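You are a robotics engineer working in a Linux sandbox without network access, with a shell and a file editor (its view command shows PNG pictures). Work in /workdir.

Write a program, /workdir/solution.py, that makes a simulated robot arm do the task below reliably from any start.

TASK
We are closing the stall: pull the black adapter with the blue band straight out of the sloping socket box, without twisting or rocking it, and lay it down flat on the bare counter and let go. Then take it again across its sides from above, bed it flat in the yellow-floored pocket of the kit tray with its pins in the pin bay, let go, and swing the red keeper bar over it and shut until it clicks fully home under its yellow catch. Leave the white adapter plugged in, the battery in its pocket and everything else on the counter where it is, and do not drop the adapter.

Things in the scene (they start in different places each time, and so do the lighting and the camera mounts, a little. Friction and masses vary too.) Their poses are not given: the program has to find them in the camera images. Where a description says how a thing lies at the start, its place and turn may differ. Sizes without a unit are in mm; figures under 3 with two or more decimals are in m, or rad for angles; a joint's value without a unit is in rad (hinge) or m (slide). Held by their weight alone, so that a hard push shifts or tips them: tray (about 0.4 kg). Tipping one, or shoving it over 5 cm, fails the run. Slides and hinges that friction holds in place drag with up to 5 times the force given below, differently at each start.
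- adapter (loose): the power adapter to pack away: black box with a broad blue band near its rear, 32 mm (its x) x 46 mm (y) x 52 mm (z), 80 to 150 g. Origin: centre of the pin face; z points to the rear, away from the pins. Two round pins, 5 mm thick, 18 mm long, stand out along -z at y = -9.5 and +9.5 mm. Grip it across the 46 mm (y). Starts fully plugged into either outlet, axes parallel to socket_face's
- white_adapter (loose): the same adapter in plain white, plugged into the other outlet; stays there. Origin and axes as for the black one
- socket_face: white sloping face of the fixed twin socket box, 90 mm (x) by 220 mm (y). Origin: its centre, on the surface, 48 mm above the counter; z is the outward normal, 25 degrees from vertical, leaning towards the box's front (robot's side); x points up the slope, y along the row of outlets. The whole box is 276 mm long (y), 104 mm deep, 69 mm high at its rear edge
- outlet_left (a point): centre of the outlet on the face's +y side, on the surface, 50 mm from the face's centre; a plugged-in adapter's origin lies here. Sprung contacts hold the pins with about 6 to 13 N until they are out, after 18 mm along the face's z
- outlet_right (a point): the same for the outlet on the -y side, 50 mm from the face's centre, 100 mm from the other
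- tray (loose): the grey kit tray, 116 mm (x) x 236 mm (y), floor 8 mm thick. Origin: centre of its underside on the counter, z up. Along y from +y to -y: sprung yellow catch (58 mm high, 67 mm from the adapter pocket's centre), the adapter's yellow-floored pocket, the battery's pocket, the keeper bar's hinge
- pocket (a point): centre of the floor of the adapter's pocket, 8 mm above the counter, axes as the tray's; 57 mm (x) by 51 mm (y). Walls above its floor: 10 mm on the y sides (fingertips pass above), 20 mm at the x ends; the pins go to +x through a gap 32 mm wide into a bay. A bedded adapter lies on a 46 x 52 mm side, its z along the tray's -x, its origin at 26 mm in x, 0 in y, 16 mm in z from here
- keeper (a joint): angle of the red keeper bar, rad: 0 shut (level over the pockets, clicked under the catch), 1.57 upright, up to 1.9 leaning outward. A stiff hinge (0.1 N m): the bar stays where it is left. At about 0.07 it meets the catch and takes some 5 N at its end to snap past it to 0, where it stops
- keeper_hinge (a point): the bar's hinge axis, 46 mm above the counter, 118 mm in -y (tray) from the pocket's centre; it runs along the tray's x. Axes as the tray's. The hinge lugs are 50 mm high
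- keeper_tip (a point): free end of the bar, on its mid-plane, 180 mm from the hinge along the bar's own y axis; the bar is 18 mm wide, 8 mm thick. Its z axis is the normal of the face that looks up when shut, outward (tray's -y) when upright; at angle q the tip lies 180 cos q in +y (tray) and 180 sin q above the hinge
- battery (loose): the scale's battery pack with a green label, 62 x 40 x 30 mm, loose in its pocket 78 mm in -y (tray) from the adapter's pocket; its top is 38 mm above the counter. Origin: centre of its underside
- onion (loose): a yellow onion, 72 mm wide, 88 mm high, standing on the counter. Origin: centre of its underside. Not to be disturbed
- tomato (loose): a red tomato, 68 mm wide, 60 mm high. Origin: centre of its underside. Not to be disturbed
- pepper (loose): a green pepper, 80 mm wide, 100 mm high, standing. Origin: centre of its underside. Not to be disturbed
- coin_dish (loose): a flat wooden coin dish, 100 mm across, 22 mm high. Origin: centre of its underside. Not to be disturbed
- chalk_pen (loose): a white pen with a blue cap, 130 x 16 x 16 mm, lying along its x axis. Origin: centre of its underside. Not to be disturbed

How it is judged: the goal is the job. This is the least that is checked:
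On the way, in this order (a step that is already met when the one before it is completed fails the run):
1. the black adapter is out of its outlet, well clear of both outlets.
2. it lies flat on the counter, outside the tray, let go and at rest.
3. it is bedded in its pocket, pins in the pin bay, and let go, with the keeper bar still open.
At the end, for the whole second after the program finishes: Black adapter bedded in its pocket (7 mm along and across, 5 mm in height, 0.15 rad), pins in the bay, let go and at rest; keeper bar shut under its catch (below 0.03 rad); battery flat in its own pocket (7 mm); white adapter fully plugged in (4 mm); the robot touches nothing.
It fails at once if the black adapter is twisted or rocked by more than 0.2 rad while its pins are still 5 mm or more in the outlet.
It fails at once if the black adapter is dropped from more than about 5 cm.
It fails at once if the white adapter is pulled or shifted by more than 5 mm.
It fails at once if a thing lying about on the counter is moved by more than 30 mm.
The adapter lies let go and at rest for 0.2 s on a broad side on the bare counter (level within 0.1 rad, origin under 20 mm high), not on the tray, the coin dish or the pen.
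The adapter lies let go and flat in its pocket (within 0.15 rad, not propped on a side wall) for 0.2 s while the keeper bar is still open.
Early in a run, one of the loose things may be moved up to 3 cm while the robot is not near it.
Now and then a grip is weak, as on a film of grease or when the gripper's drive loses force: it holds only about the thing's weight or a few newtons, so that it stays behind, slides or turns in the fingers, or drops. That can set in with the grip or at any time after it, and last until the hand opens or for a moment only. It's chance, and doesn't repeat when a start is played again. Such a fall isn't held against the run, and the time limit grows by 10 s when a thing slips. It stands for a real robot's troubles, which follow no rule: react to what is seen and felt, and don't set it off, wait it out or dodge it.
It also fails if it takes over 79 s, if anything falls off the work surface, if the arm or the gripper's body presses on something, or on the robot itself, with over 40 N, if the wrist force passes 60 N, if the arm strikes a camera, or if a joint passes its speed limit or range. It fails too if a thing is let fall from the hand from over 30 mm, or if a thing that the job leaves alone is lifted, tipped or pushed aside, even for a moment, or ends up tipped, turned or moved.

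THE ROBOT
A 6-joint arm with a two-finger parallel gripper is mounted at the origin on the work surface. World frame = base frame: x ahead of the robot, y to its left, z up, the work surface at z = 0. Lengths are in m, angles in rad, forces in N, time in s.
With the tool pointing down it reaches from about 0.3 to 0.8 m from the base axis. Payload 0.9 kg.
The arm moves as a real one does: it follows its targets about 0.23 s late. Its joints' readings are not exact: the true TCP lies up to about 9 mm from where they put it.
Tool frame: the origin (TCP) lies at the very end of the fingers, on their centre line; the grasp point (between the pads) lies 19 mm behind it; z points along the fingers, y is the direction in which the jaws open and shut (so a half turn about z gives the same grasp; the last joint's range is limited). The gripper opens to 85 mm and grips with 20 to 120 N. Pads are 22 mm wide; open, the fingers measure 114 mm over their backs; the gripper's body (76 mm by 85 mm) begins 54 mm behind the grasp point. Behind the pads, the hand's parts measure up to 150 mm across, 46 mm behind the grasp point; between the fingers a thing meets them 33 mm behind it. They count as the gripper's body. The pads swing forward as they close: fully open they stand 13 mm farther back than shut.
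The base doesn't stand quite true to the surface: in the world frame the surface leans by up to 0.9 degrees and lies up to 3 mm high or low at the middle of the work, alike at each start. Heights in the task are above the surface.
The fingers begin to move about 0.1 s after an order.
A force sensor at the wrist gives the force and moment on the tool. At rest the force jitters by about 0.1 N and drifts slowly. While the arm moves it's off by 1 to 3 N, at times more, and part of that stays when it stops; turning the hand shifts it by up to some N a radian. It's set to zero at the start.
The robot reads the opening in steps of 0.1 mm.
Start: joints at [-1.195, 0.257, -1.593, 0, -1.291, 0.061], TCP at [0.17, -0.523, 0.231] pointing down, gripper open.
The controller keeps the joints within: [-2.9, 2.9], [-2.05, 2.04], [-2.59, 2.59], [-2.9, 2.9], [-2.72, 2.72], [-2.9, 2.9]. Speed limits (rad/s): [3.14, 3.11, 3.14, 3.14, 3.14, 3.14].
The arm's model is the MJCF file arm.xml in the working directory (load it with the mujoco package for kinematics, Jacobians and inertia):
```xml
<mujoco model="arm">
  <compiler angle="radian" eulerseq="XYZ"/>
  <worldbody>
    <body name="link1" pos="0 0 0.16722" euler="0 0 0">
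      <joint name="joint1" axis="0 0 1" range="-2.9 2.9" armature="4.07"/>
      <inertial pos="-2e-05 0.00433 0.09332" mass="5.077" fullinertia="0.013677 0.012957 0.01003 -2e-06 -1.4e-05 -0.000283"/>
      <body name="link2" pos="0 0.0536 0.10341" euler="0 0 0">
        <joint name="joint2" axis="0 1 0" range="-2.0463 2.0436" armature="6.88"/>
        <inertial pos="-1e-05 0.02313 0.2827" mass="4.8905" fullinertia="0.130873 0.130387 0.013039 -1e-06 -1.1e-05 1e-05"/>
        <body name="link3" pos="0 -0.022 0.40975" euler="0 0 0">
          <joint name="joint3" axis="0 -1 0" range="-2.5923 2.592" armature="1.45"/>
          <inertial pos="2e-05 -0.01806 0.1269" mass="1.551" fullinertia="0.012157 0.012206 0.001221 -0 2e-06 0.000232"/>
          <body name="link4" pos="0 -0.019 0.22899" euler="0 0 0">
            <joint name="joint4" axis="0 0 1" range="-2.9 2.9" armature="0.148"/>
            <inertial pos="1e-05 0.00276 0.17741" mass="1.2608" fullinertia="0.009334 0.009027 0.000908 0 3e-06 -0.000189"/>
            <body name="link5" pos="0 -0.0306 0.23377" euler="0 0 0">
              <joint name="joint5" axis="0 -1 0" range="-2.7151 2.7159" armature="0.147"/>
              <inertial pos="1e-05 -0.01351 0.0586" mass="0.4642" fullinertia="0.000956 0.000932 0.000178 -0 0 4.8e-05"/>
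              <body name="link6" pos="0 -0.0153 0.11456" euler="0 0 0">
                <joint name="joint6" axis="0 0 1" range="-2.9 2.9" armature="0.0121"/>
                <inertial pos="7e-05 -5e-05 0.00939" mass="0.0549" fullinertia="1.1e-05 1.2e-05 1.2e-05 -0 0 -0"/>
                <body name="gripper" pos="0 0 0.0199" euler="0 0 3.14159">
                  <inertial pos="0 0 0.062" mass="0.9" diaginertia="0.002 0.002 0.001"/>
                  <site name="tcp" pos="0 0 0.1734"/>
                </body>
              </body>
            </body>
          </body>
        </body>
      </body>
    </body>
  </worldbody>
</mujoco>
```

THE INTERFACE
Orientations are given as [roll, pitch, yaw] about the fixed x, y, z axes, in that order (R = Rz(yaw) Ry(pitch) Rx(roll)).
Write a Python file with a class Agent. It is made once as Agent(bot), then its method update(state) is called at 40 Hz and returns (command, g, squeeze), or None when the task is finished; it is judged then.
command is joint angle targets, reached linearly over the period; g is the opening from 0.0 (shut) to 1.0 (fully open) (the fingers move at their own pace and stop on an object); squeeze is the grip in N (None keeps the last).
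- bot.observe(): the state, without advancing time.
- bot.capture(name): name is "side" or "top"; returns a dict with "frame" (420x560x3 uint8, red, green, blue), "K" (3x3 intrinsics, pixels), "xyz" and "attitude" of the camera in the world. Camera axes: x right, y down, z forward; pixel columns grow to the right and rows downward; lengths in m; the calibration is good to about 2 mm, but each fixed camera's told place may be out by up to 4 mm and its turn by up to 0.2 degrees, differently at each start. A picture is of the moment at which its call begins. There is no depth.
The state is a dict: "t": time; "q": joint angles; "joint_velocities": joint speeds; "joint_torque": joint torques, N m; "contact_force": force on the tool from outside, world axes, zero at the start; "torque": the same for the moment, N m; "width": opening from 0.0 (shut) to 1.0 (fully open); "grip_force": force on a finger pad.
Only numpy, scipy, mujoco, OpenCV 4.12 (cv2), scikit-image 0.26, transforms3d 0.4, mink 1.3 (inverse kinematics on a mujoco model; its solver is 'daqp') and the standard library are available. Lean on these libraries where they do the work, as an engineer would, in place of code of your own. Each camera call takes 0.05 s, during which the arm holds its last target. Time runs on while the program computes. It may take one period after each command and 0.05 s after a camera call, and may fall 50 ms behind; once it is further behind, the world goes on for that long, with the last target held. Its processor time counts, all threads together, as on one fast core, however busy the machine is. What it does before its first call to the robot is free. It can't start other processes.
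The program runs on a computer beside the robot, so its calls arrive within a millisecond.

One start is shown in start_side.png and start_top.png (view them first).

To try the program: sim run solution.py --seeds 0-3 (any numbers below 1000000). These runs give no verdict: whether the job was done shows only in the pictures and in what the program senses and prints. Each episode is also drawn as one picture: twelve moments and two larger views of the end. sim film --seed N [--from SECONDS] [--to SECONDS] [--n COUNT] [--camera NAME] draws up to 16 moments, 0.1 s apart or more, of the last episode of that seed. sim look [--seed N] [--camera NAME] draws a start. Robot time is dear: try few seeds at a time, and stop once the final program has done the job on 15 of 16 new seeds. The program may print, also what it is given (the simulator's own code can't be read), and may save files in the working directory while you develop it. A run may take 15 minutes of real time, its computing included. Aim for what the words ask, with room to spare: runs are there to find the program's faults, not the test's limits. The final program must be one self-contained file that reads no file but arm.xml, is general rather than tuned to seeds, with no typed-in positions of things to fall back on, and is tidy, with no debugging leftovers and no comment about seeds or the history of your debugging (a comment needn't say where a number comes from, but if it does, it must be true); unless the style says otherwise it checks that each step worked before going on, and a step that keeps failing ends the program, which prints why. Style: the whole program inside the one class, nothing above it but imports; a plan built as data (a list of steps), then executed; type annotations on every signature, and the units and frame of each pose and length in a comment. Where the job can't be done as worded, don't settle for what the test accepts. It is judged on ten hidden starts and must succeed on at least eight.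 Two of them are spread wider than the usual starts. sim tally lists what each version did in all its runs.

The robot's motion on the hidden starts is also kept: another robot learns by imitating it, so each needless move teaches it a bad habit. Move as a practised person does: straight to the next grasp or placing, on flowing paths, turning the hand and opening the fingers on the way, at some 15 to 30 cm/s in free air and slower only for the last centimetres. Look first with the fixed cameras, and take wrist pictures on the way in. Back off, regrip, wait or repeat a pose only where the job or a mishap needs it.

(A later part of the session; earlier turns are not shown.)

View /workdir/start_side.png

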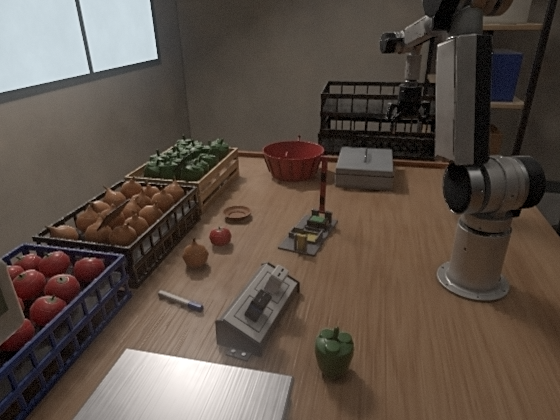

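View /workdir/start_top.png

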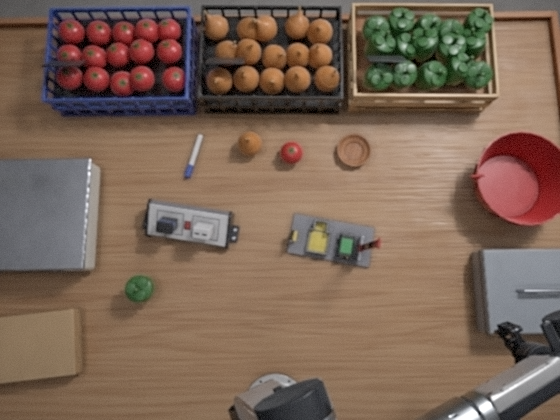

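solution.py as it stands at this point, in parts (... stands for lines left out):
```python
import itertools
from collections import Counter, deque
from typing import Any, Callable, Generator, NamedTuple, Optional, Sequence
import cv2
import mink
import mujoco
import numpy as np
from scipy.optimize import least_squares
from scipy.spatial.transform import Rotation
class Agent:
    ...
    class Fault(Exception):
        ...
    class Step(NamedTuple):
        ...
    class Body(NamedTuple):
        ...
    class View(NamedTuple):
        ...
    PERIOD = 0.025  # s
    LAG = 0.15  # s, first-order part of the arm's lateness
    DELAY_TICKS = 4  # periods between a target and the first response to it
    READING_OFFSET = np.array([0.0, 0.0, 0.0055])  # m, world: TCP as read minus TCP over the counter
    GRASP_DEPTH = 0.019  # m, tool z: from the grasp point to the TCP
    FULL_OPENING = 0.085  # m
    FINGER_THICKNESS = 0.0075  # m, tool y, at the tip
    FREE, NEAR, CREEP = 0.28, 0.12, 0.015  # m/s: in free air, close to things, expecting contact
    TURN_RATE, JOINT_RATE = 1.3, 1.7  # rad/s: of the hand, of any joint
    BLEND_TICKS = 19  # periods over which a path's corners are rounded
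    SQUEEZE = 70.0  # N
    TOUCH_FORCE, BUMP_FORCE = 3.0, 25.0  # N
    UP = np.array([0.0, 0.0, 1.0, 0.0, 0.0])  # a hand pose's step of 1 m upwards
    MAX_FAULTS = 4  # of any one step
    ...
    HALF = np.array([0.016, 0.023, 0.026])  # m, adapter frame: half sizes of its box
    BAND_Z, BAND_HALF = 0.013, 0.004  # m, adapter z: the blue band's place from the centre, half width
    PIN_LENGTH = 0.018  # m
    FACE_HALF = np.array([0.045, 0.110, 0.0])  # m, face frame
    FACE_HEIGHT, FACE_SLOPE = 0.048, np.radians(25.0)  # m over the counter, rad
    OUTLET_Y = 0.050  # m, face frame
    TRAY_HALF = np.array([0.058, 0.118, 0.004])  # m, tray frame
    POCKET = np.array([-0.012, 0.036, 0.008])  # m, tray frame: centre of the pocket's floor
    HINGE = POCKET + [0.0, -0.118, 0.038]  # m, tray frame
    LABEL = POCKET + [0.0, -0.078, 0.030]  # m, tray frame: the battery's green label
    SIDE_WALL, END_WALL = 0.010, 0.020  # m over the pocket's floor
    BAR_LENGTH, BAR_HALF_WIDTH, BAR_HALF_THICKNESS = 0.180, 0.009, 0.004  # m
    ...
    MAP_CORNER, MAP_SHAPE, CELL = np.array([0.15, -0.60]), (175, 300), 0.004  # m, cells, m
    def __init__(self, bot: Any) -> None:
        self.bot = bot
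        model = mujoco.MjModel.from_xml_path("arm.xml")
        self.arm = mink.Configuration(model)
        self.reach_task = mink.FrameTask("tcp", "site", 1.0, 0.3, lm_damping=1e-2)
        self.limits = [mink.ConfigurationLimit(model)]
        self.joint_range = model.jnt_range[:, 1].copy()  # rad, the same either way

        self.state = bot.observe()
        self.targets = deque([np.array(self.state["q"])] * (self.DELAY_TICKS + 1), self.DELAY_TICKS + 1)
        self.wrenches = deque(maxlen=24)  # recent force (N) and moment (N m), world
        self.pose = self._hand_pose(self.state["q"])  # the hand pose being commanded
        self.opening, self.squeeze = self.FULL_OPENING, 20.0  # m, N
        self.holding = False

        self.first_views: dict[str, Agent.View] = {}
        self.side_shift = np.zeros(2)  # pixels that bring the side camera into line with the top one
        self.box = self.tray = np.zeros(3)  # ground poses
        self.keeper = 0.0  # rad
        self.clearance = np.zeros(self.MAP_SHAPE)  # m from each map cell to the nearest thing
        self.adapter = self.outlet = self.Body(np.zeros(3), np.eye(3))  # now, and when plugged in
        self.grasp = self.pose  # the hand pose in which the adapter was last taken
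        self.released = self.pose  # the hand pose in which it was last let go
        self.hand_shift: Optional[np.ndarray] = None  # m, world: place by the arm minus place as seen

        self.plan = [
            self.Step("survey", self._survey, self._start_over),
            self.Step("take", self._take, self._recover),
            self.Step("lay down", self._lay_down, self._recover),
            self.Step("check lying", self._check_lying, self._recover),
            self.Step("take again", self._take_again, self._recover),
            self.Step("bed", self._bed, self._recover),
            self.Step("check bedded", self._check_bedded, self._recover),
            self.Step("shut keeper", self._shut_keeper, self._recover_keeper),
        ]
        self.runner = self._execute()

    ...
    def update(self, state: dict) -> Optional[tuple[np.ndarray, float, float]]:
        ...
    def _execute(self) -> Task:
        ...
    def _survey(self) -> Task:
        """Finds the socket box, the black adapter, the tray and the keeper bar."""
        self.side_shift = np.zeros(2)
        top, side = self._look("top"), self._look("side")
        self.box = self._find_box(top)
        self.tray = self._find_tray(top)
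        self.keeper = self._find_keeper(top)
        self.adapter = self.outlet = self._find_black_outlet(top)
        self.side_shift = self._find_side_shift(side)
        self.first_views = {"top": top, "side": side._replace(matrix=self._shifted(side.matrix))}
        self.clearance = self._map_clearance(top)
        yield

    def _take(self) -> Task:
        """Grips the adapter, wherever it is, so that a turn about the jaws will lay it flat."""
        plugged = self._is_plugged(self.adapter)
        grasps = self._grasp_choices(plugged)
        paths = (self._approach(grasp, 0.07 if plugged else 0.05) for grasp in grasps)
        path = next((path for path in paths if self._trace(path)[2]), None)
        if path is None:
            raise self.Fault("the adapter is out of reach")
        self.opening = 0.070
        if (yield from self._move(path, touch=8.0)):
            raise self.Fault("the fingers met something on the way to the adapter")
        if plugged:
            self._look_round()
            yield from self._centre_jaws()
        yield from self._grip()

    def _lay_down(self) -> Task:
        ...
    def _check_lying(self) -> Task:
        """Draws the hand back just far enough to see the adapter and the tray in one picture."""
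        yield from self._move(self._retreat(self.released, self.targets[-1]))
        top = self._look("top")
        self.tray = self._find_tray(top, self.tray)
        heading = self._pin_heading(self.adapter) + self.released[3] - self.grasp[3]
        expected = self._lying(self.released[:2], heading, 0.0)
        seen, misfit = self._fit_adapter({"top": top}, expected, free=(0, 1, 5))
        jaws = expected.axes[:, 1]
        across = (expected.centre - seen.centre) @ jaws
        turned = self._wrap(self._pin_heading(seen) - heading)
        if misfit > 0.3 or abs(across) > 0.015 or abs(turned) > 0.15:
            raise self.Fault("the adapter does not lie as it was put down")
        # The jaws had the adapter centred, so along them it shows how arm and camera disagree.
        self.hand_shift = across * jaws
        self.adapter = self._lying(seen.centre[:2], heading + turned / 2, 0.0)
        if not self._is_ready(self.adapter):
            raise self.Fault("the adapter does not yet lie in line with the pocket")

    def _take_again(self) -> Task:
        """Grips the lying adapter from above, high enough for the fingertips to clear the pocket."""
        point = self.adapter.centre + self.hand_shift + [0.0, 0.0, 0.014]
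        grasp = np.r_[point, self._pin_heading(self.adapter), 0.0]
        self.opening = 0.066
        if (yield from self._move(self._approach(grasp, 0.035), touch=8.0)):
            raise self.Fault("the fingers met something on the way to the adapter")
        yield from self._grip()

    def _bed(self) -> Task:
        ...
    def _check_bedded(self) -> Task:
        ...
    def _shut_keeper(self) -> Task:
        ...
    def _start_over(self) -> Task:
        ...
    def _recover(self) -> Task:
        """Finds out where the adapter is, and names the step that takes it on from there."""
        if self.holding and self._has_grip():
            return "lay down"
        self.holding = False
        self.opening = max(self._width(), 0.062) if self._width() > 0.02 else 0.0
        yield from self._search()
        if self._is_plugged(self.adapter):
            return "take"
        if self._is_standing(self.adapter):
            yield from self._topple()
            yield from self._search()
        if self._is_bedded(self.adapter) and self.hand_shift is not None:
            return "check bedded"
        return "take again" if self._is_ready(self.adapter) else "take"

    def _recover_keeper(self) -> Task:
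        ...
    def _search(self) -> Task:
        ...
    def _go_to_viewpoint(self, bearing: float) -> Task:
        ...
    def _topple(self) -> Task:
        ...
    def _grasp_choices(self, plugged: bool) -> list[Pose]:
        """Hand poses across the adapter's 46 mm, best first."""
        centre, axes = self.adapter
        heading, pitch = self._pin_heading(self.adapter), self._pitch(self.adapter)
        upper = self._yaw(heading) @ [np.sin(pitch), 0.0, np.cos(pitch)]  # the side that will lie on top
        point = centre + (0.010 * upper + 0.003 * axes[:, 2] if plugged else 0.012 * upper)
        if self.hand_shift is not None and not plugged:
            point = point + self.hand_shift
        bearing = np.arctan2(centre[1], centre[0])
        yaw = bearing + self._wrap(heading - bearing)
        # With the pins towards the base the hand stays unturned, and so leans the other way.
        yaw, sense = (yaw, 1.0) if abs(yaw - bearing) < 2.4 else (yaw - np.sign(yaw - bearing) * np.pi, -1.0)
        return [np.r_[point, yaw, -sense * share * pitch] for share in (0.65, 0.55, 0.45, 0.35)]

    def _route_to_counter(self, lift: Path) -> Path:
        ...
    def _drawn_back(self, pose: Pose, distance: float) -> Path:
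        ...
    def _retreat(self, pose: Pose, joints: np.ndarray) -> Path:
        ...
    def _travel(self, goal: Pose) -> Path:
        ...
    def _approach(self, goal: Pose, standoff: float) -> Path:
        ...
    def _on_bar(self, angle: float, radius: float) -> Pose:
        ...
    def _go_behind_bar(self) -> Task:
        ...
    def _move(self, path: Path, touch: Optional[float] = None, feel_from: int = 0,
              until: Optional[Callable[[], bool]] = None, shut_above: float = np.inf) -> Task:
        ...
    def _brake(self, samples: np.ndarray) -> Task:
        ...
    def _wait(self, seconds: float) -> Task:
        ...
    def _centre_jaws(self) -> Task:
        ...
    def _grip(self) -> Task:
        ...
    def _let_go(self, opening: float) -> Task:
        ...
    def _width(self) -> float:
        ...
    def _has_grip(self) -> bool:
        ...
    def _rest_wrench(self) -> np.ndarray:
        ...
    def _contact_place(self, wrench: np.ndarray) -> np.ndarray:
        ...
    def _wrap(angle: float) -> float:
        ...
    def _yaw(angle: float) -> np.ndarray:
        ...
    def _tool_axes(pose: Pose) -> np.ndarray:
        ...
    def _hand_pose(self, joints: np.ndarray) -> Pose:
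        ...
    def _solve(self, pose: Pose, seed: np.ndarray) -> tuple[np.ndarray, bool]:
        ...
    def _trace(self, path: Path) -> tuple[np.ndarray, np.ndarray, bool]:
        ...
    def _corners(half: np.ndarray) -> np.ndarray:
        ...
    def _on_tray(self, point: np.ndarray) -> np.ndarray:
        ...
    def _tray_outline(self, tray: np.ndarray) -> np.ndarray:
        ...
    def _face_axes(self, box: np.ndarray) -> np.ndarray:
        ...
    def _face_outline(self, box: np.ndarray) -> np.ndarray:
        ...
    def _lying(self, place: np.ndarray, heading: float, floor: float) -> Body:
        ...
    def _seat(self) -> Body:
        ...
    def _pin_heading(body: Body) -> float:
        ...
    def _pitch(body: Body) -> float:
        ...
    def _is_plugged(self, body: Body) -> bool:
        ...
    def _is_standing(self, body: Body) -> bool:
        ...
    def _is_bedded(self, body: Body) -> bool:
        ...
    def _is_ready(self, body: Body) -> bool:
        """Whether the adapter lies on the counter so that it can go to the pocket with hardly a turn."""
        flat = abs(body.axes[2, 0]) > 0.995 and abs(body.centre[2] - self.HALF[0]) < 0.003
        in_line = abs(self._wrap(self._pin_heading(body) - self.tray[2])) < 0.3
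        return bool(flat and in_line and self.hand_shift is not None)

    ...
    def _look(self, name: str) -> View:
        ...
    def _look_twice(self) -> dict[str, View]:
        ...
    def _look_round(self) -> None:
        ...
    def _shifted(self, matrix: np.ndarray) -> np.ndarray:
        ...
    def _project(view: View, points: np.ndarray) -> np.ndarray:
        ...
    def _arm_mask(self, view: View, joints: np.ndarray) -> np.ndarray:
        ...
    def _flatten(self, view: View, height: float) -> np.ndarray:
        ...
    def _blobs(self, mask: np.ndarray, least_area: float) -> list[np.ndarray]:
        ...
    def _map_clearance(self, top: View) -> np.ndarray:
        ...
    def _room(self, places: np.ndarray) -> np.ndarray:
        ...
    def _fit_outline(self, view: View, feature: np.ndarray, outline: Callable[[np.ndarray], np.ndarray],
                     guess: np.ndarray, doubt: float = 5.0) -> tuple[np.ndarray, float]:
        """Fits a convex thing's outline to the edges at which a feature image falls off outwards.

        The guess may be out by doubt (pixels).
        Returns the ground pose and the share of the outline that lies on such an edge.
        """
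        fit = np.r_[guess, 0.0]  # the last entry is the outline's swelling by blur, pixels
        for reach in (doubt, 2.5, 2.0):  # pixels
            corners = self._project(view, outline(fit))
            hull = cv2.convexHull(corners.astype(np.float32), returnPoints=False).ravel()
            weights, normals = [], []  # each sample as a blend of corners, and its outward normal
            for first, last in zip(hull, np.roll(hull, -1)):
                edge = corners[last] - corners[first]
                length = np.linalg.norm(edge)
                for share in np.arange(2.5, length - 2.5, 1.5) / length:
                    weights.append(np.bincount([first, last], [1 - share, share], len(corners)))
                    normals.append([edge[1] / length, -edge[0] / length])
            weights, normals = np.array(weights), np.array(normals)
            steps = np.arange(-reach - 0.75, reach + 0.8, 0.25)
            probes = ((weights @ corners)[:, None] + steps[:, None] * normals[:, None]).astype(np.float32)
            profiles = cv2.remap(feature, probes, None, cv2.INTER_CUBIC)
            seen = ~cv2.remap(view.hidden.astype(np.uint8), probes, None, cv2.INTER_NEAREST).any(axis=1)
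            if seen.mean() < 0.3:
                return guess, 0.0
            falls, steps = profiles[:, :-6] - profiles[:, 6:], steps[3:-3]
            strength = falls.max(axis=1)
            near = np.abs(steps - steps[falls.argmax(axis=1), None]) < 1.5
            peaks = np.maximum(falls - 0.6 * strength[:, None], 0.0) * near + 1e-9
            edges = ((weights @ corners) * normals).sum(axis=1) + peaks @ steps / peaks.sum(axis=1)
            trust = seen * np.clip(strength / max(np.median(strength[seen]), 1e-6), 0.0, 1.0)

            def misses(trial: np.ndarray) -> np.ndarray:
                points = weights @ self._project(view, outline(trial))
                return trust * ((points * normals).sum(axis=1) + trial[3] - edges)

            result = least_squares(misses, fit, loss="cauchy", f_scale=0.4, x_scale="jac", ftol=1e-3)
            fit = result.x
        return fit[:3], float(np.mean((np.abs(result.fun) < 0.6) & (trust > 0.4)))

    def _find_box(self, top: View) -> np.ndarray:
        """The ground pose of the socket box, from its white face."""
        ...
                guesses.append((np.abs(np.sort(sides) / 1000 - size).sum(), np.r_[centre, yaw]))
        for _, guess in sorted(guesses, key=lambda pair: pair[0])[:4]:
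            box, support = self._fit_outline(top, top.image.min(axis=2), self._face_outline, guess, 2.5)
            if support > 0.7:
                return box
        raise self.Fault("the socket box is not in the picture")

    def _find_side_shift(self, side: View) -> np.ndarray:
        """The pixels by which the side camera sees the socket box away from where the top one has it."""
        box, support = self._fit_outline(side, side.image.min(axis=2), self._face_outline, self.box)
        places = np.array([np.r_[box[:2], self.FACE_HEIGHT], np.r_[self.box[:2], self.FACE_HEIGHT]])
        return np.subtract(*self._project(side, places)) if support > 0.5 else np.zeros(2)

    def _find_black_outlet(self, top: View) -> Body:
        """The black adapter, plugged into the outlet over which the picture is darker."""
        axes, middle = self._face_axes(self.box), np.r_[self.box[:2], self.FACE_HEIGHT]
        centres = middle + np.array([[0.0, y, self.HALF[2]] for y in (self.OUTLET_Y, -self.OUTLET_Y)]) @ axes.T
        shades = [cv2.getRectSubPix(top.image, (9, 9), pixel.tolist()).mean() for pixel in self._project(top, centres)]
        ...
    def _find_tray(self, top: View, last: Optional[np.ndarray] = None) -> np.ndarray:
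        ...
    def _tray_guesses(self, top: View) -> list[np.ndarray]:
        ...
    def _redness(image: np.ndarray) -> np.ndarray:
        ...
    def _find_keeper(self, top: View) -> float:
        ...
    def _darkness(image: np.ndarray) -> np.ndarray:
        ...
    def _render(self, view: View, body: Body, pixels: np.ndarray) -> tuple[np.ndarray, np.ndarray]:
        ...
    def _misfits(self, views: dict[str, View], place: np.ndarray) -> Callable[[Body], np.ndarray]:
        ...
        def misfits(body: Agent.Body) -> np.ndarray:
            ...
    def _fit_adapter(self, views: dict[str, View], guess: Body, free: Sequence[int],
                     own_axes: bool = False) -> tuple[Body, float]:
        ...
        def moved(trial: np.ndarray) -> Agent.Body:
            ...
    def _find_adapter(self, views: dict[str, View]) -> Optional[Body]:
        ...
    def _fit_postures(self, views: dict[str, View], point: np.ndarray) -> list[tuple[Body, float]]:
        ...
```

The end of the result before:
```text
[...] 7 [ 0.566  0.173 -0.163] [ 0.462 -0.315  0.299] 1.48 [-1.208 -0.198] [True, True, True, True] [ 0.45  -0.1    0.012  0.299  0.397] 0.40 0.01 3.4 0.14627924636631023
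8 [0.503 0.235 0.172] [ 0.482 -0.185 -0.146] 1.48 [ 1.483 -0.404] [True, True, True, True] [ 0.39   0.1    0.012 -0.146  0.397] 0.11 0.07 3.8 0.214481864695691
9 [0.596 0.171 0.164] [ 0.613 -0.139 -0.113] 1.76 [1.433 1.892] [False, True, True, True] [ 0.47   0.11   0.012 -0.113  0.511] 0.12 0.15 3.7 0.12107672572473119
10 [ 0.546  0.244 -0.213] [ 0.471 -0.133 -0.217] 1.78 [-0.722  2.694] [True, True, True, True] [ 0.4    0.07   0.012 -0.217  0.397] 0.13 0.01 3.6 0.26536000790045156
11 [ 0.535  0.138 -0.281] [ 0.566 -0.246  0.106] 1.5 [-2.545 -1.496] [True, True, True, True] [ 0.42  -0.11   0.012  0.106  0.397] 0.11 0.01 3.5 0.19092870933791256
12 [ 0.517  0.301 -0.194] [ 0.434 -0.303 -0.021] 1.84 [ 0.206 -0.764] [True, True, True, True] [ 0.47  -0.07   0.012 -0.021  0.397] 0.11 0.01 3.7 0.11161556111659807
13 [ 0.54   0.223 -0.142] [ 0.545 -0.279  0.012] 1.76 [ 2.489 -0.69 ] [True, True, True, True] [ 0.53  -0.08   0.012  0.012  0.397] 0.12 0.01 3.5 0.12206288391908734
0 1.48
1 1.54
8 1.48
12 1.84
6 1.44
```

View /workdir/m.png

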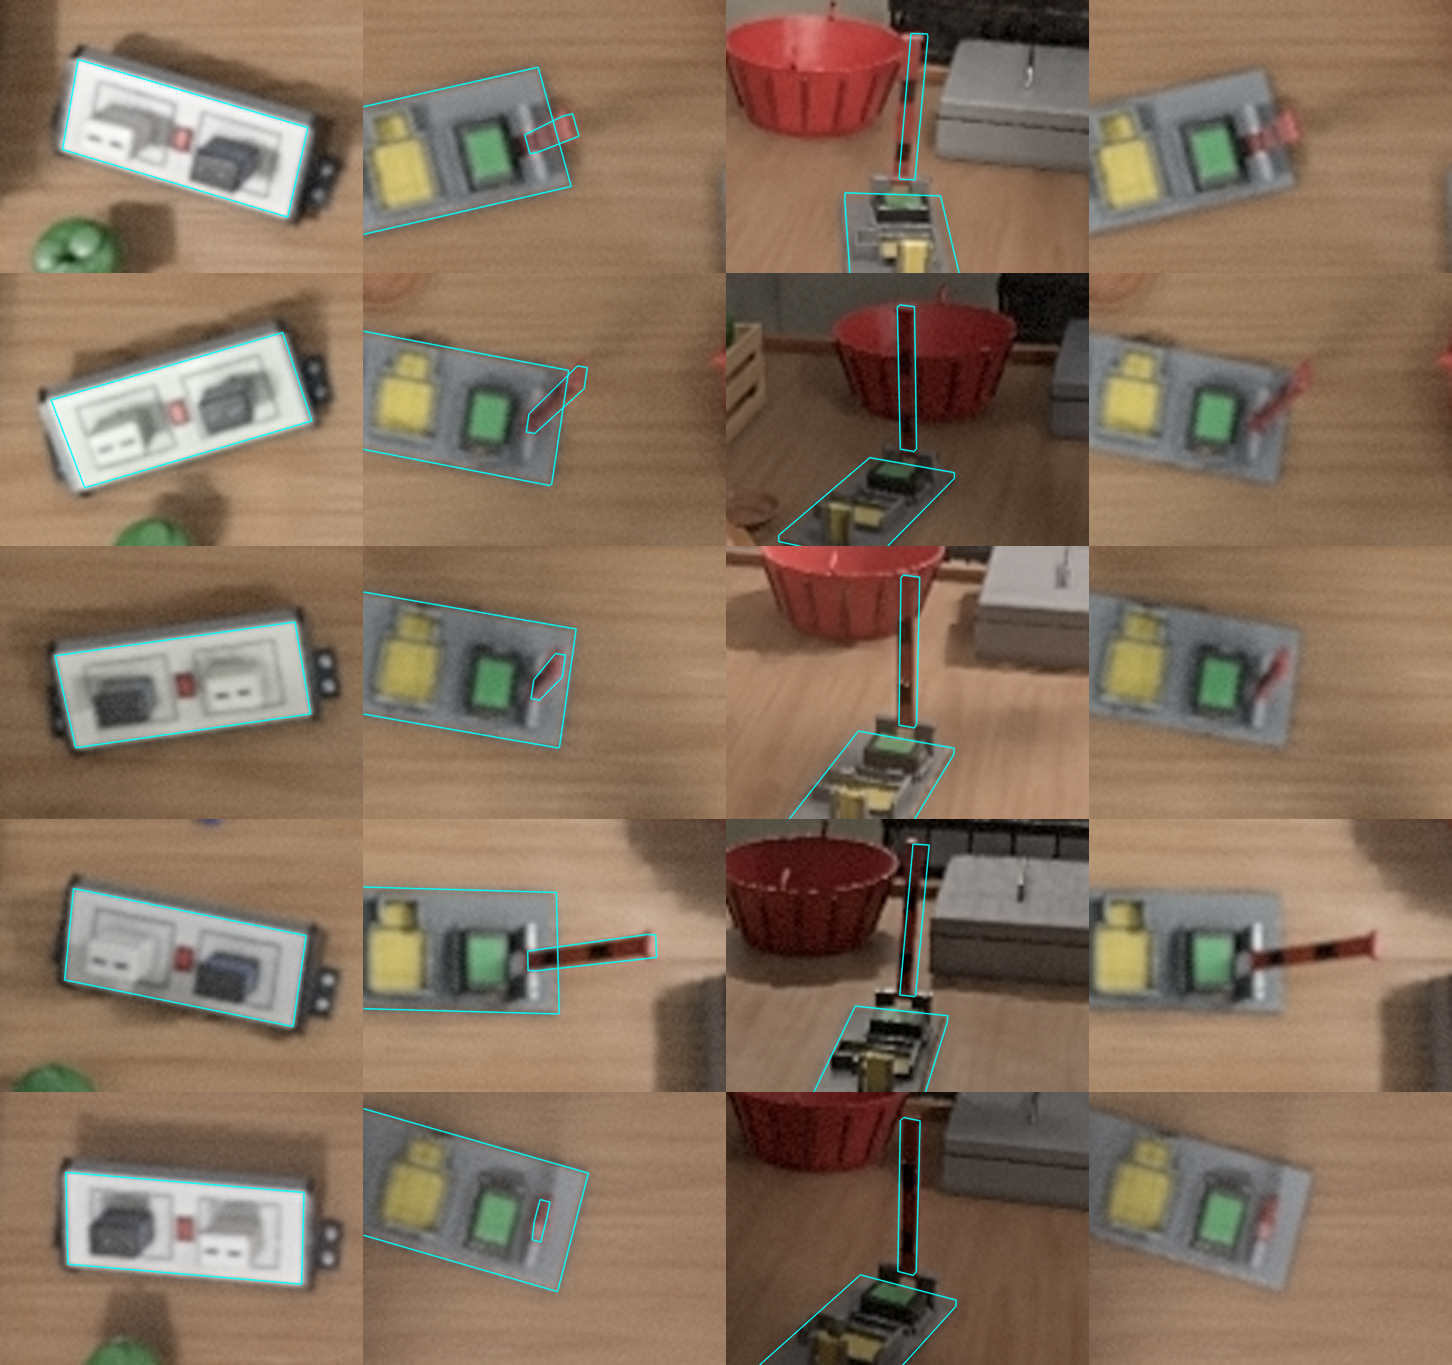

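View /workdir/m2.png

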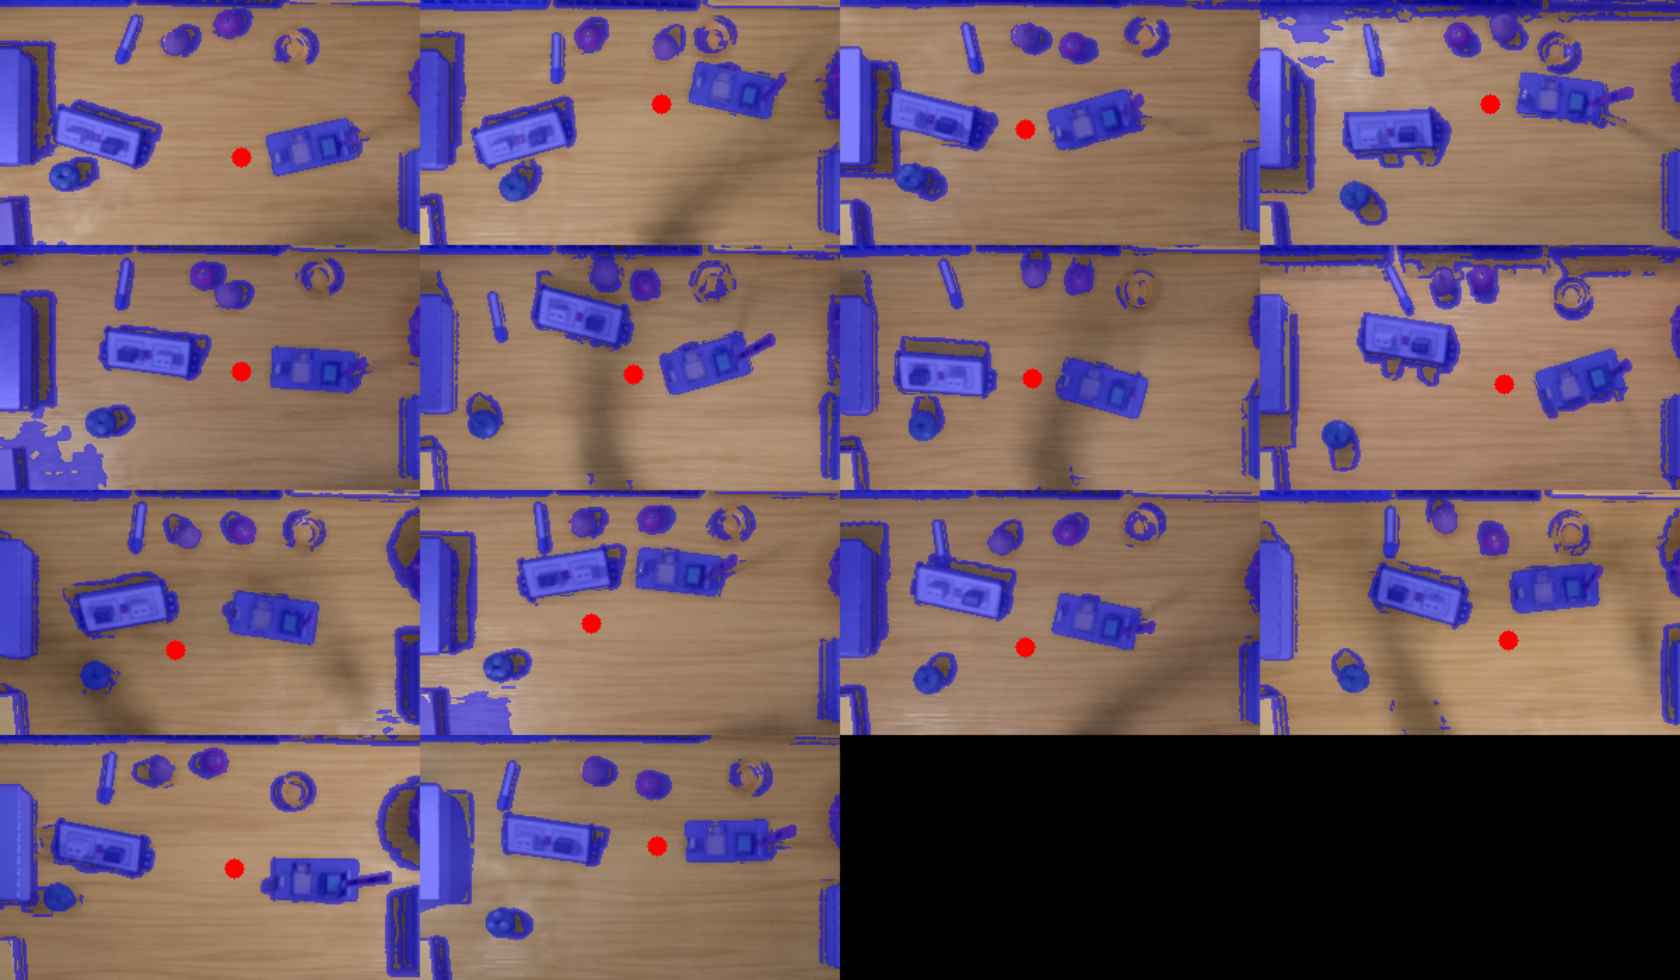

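```bash
cd /workdir; sed -i 's/x_scale="jac", ftol=1e-3)/x_scale="jac", ftol=1e-3, max_nfev=12)/' solution.py
cat > dev_tail.py <<'E'

import pickle, os, time
np.set_printoptions(suppress=True,linewidth=200,precision=3)
Base=Agent
class Rec:
    def __init__(s,bot): s.bot=bot; s.pics=[]
    def observe(s): return s.bot.observe()
    def capture(s,n):
        c=s.bot.capture(n); s.pics.append((n,c,s.a.state,s.a.tag)); return c
class Agent(Base):
    def __init__(s,bot):
        s.tag=''; s.log=[]; r=Rec(bot); r.a=s; Base.__init__(s,r)
        def wrap(n,f):
            def g():
                s.tag=n.replace(' ','_'); s.t0=s.state['t']; print(f"[{s.state['t']:.1f} {n}]",end=' ')
                return (yield from f())
            return g
        s.plan=[Base.Step(p.name,wrap(p.name,p.action),wrap('recover',p.recovery)) for p in s.plan]
    def _fit_adapter(s,views,guess,free,own_axes=False):
        b,m=Base._fit_adapter(s,views,guess,free,own_axes)
        if s.tag.startswith('check') or own_axes: print('fit',((b.centre-guess.centre)@s._yaw(s.tray[2])*1000).round(1),round(s._wrap(s._pin_heading(b)-s._pin_heading(guess)),3),round(m,2),'tray',(s.tray*1000).round(1))
        return b,m
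    def _find_adapter(s,v):
        t=time.process_time(); b=Base._find_adapter(s,v); print('found',None if b is None else (b.centre,'up',b.axes[2],'head',round(s._pin_heading(b),2)),round(time.process_time()-t,2)); return b
    def _contact_place(s,w):
        p=Base._contact_place(s,w); print('touch z',round(s._hand_pose(s.state['q'])[2]*1000,1),'at',(p@s._yaw(s.tray[2])*1000).round(0)[:2],w[:3].round(1),end=' '); return p
    def _centre_jaws(s):
        p=s.pose; yield from Base._centre_jaws(s); print('centred',round((s.pose-p)[:3]@s._yaw(p[3])[:,1]*1000,1),end=' ')
    def fault(s,r): return r
    def update(s,st):
        r=Base.update(s,st)
        s.log.append(dict(st,tag=s.tag,cmd=s.pose.copy(),act=s._hand_pose(st['q']),g=s.opening/.085))
        if r is None:
            for n in('top','side'): s.bot.capture(n)
            f=f"logs/r{int(s.box[0]*1000)}_{int(s.box[1]*1000)}.pkl"; pickle.dump((s.log,s.bot.pics),open(f,'wb')); print(f)
            return r
        return s.fault(r)
E
cat > dev.sh <<'E'
cat solution.py dev_tail.py $2 | sed 's/Agent\.Body/"Body"/; s/Agent\.View/"View"/' > dev.py; sim run dev.py --seeds $1
E
sh dev.sh 0-2
```

```text
seed 0: stopped at 8.60 s: the program stopped with an error, or used up its computing time (8.6 s)
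  peaks (forces smoothed over 0.04 s; joint_speed as a share of its limit): {'wrist_N': 8.53, 'joint_speed': 0.51}
  printed:
    Traceback (most recent call last):
      File "/workdir/dev.py", line 1023, in update
        r=Base.update(s,st)
      File "/workdir/dev.py", line 123, in update
        next(self.runner)
        ~~~~^^^^^^^^^^^^^
      File "/workdir/dev.py", line 144, in _execute
        yield from step.action()
      File "/workdir/dev.py", line 1008, in g
        return (yield from f())
                ^^^^^^^^^^^^^^
      File "/workdir/dev.py", line 194, in _lay_down
        if not (yield from self._move(path, touch=self.TOUCH_FORCE, feel_from=len(path) - 2)):
                ^^^^^^^^^^^^^^^^^^^^^^^^^^^^^^^^^^^^^^^^^^^^^^^^^^^^^^^^^^^^^^^^^^^^^^^^^^^^
    ValueError: The truth value of an array with more than one element is ambiguous. Use a.any() or a.all()
    [0.0 survey] [0.1 take] centred 0.0 [5.1 lay down] touch z 30.7 at [44. 26.] [-0.9  0.7 12.2] 
seed 1: stopped at 9.13 s: the program stopped with an error, or used up its computing time (9.13 s, 0.06 s of it while the program computed)
  peaks (forces smoothed over 0.04 s; joint_speed as a share of its limit): {'wrist_N': 9.24, 'joint_speed': 0.37}
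  printed:
    Traceback (most recent call last):
      File "/workdir/dev.py", line 1023, in update
        r=Base.update(s,st)
      File "/workdir/dev.py", line 123, in update
        next(self.runner)
        ~~~~^^^^^^^^^^^^^
      File "/workdir/dev.py", line 144, in _execute
        yield from step.action()
      File "/workdir/dev.py", line 1008, in g
        return (yield from f())
                ^^^^^^^^^^^^^^
      File "/workdir/dev.py", line 194, in _lay_down
        if not (yield from self._move(path, touch=self.TOUCH_FORCE, feel_from=len(path) - 2)):
                ^^^^^^^^^^^^^^^^^^^^^^^^^^^^^^^^^^^^^^^^^^^^^^^^^^^^^^^^^^^^^^^^^^^^^^^^^^^^
    ValueError: The truth value of an array with more than one element is ambiguous. Use a.any() or a.all()
    [0.0 survey] [0.2 take] centred 0.0 [5.3 lay down] touch z 24.2 at [46. 17.] [-1.8  0.3 12.2] 
seed 2: stopped at 8.34 s: the program stopped with an error, or used up its computing time (8.34 s, 0.07 s of it while the program computed)
  peaks (forces smoothed over 0.04 s; joint_speed as a share of its limit): {'wrist_N': 11.11, 'joint_speed': 0.5}
  printed:
    Traceback (most recent call last):
      File "/workdir/dev.py", line 1023, in update
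        r=Base.update(s,st)
      File "/workdir/dev.py", line 123, in update
        next(self.runner)
        ~~~~^^^^^^^^^^^^^
      File "/workdir/dev.py", line 144, in _execute
        yield from step.action()
      File "/workdir/dev.py", line 1008, in g
        return (yield from f())
                ^^^^^^^^^^^^^^
      File "/workdir/dev.py", line 194, in _lay_down
        if not (yield from self._move(path, touch=self.TOUCH_FORCE, feel_from=len(path) - 2)):
                ^^^^^^^^^^^^^^^^^^^^^^^^^^^^^^^^^^^^^^^^^^^^^^^^^^^^^^^^^^^^^^^^^^^^^^^^^^^^
    ValueError: The truth value of an array with more than one element is ambiguous. Use a.any() or a.all()
    [0.0 survey] [0.1 take] centred 0.0 [5.3 lay down] touch z 32.6 at [34. 23.] [-0.7 -0.   6.5] 
seed 0 drawn, picture: /workdir/pics/film_24_0.png
seed 1 drawn, picture: /workdir/pics/film_24_1.png
seed 2 drawn, picture: /workdir/pics/film_24_2.png
3 run
```

```bash
cd /workdir; cat > ed.py <<'E'
s=open('solution.py').read()
def rep(a,b):
    global s
    assert s.count(a)==1,(s.count(a),a); s=s.replace(a,b)
def save(): open('solution.py','w').write(s)
E
python - <<'E'
from ed import *
rep("if not (yield from self._move(path, touch=self.TOUCH_FORCE, feel_from=len(path) - 2)):","if (yield from self._move(path, touch=self.TOUCH_FORCE, feel_from=len(path) - 2)) is None:")
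rep("if (yield from self._move(path, touch=8.0)):","if (yield from self._move(path, touch=8.0)) is not None:")
rep("if (yield from self._move(self._approach(grasp, 0.035), touch=8.0)):","if (yield from self._move(self._approach(grasp, 0.035), touch=8.0)) is not None:")
rep("        self.hand_shift: Optional[np.ndarray] = None  # m, world: place by the arm minus place as seen\n",
"""        self.hand_shift = np.zeros(3)  # m, world: a place by the arm minus that place by the top camera
        self.laid_down = False  # whether the adapter has been seen lying as the hand left it
""")
rep("""        self.side_shift = self._find_side_shift(side)
""","""        self._align_cameras(side)
""")
rep('''    def _find_side_shift(self, side: View) -> np.ndarray:
        """The pixels by which the side camera sees the socket box away from where the top one has it."""
        box, support = self._fit_outline(side, side.image.min(axis=2), self._face_outline, self.box)
        places = np.array([np.r_[box[:2], self.FACE_HEIGHT], np.r_[self.box[:2], self.FACE_HEIGHT]])
        return np.subtract(*self._project(side, places)) if support > 0.5 else np.zeros(2)
''','''    def _align_cameras(self, side: View) -> None:
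        """Compares the two cameras on the socket box; across the side camera's sight the hand aims between them."""
        box, support = self._fit_outline(side, side.image.min(axis=2), self._face_outline, self.box)
        if support > 0.6:
            by_side, by_top = np.r_[box[:2], self.FACE_HEIGHT], np.r_[self.box[:2], self.FACE_HEIGHT]
            self.side_shift = self._project(side, by_side) - self._project(side, by_top)
            across = np.cross(by_top - side.eye, [0.0, 0.0, 1.0])
            self.hand_shift = 0.5 * across * ((by_side - by_top) @ across) / (across @ across)
''')
rep("across = (expected.centre - seen.centre) @ jaws","across = (expected.centre - seen.centre - self.hand_shift) @ jaws")
rep("        self.hand_shift = across * jaws\n","        self.hand_shift, self.laid_down = self.hand_shift + across * jaws, True\n")
rep("self._is_bedded(self.adapter) and self.hand_shift is not None","self._is_bedded(self.adapter) and self.laid_down")
rep("""        point = centre + (0.010 * upper + 0.003 * axes[:, 2] if plugged else 0.012 * upper)
        if self.hand_shift is not None and not plugged:
            point = point + self.hand_shift
""","""        point = centre + self.hand_shift + (0.009 * upper + 0.003 * axes[:, 2] if plugged else 0.011 * upper)
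""")
rep("in_line and self.hand_shift is not None","in_line and self.laid_down")
save()
E
sh dev.sh 0-2
```

```text
seed 0: ran (38.55 s)
  peaks (forces smoothed over 0.04 s; joint_speed as a share of its limit): {'wrist_N': 24.71, 'joint_speed': 0.51}
  printed:
    [0.0 survey] [0.1 take] centred 1.9 [5.2 lay down] touch z 27.2 at [65. 13.] [-2.5  0.4  7.8] [9.2 check lying] fit [ 3.2 -3.4  0. ] -0.021 0.19 tray [ 427.2 -289.5  214.6]
    [10.4 take again] [12.1 bed] touch z 41.9 at [-10.  23.] [ 1.2 -1.9 24.1] [15.9 check bedded] fit [-0.2  1.   0. ] -0.028 0.21 tray [ 427.2 -289.5  214.6]
    [18.1 shut keeper] touch z 77.5 at [2. 9.] [-4.   1.4 16.8] 21.4 s, shut keeper: the bar stopped 8 mm short of home
    [21.4 recover] [25.1 shut keeper] touch z 77.4 at [-4.  9.] [-2.6  2.7 17.9] 27.1 s, shut keeper: the bar stopped 8 mm short of home
    [27.1 recover] [30.8 shut keeper] touch z 77.2 at [-4.  9.] [-3.5  2.6 21.7] 31.8 s, shut keeper: the hand bumped into something
    [31.8 recover] [36.1 shut keeper] touch z 77.2 at [-1. 10.] [-3.5  2.4 21.7] 37.1 s, shut keeper: the hand bumped into something
    Giving up: 'shut keeper' keeps failing.
    logs/r449_305.pkl
seed 1: ran (44.68 s, 0.58 s of it while the program computed)
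  peaks (forces smoothed over 0.04 s; joint_speed as a share of its limit): {'wrist_N': 28.99, 'joint_speed': 0.37}
  printed:
    [0.0 survey] [0.1 take] centred 0.0 [5.2 lay down] touch z 23.6 at [55. 37.] [-2.  -0.6  6.7] [9.3 check lying] fit [-2.9 -0.9  0. ] 0.002 0.2 tray [ 588.2 -295.4 -216.3]
    [10.7 take again] [12.5 bed] touch z 48.5 at [18. 17.] [-1.5  0.6  6.4] touch z 38.6 at [  3. -26.] [-1.9  2.   9. ] [17.3 check bedded] fit [-1.  -0.8  0. ] -0.022 0.45 tray [ 588.2 -295.4 -216.3]
    19.5 s, check bedded: the adapter is not bedded in its pocket
    [19.5 recover] fit [ 0.6  0.3 -1.6] 0.0 0.55 tray [ 587.  -295.2 -214.3]
    found (array([ 0.579, -0.258,  0.031]), 'up', array([0., 1., 0.]), 'head', 1.17) 0.18
    fit [ 0.6  0.3 -1.4] 0.0 0.55 tray [ 587.1 -294.9 -214. ]
    found (array([ 0.58 , -0.258,  0.031]), 'up', array([0., 1., 0.]), 'head', -1.64) 0.16
    [28.2 take] touch z 51.0 at [31.  3.] [ 2.7  6.  38.3] 31.1 s, take: the fingers met something on the way to the adapter
    [31.1 recover] 31.1 s, take: the hand bumped into something
    [31.1 recover] fit [ 0.6  0.3 -1.5] 0.0 0.55 tray [ 587. -295. -213.]
    found (array([ 0.581, -0.258,  0.031]), 'up', array([0., 1., 0.]), 'head', -1.64) 0.3
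    fit [ 0.7  0.4 -1.6] 0.0 0.55 tray [ 587.1 -294.9 -214.2]
    found (array([ 0.581, -0.258,  0.031]), 'up', array([0., 1., 0.]), 'head', -1.85) 0.15
    [40.4 take] touch z 51.1 at [34. -1.] [ 1.7  2.8 33.5] 43.3 s, take: the fingers met something on the way to the adapter
    [43.3 recover] 43.3 s, take: the hand bumped into something
    Giving up: 'take' keeps failing.
    logs/r447_291.pkl
seed 2: ran (38.74 s, 0.69 s of it while the program computed)
  peaks (forces smoothed over 0.04 s; joint_speed as a share of its limit): {'wrist_N': 20.41, 'joint_speed': 0.48}
  printed:
    [0.0 survey] [0.1 take] centred 0.0 [5.3 lay down] touch z 31.3 at [27. 41.] [-0.2 -0.4  6. ] [8.7 check lying] fit [ 2.6 -7.4  0. ] -0.023 0.22 tray [ 505.9 -122.8  283.2]
    [9.8 take again] [11.4 bed] touch z 48.2 at [-6. 28.] [-1.9  0.4 11. ] touch z 38.4 at [-11. -12.] [-2.5  1.6 12.4] [16.2 check bedded] fit [-25.1  -6.6   0. ] -1.203 0.16 tray [ 505.9 -122.8  283.2]
    18.4 s, check bedded: the adapter is not bedded in its pocket
    [18.4 recover] fit [ 1.6 -0.9 -3.9] 0.0 0.52 tray [ 505.7 -122.2  284.5]
    found (array([ 0.482, -0.092,  0.048]), 'up', array([0., 1., 0.]), 'head', -1.41) 0.18
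    [20.3 take] 23.2 s, take: the fingers shut to 0 mm, not on the adapter's sides
    [23.2 recover] fit [ 1.6 -0.9 -3.9] 0.0 0.52 tray [ 504.7 -122.8  291.6]
    found (array([ 0.478, -0.093,  0.048]), 'up', array([0., 1., 0.]), 'head', -1.13) 0.31
    [25.2 take] 28.1 s, take: the fingers shut to 0 mm, not on the adapter's sides
    [28.1 recover] fit [ 1.6 -0.9 -3.9] 0.0 0.52 tray [ 504.1 -123.   296.8]
    found (array([ 0.477, -0.093,  0.048]), 'up', array([0., 1., 0.]), 'head', -1.13) 0.23
    [29.9 take] 32.7 s, take: the fingers shut to 0 mm, not on the adapter's sides
    [32.7 recover] fit [ 1.5 -0.9 -3.9] 0.0 0.52 tray [ 503.4 -123.4  302.7]
    found (array([ 0.477, -0.094,  0.048]), 'up', array([0., 1., 0.]), 'head', -1.13) 0.21
    [34.5 take] 37.3 s, take: the fingers shut to 0 mm, not on the adapter's sides
    Giving up: 'take' keeps failing.
    logs/r502_324.pkl
seed 0 drawn, picture: /workdir/pics/film_27_0.png
seed 1 drawn, picture: /workdir/pics/film_27_1.png
seed 2 drawn, picture: /workdir/pics/film_27_2.png
3 run
```

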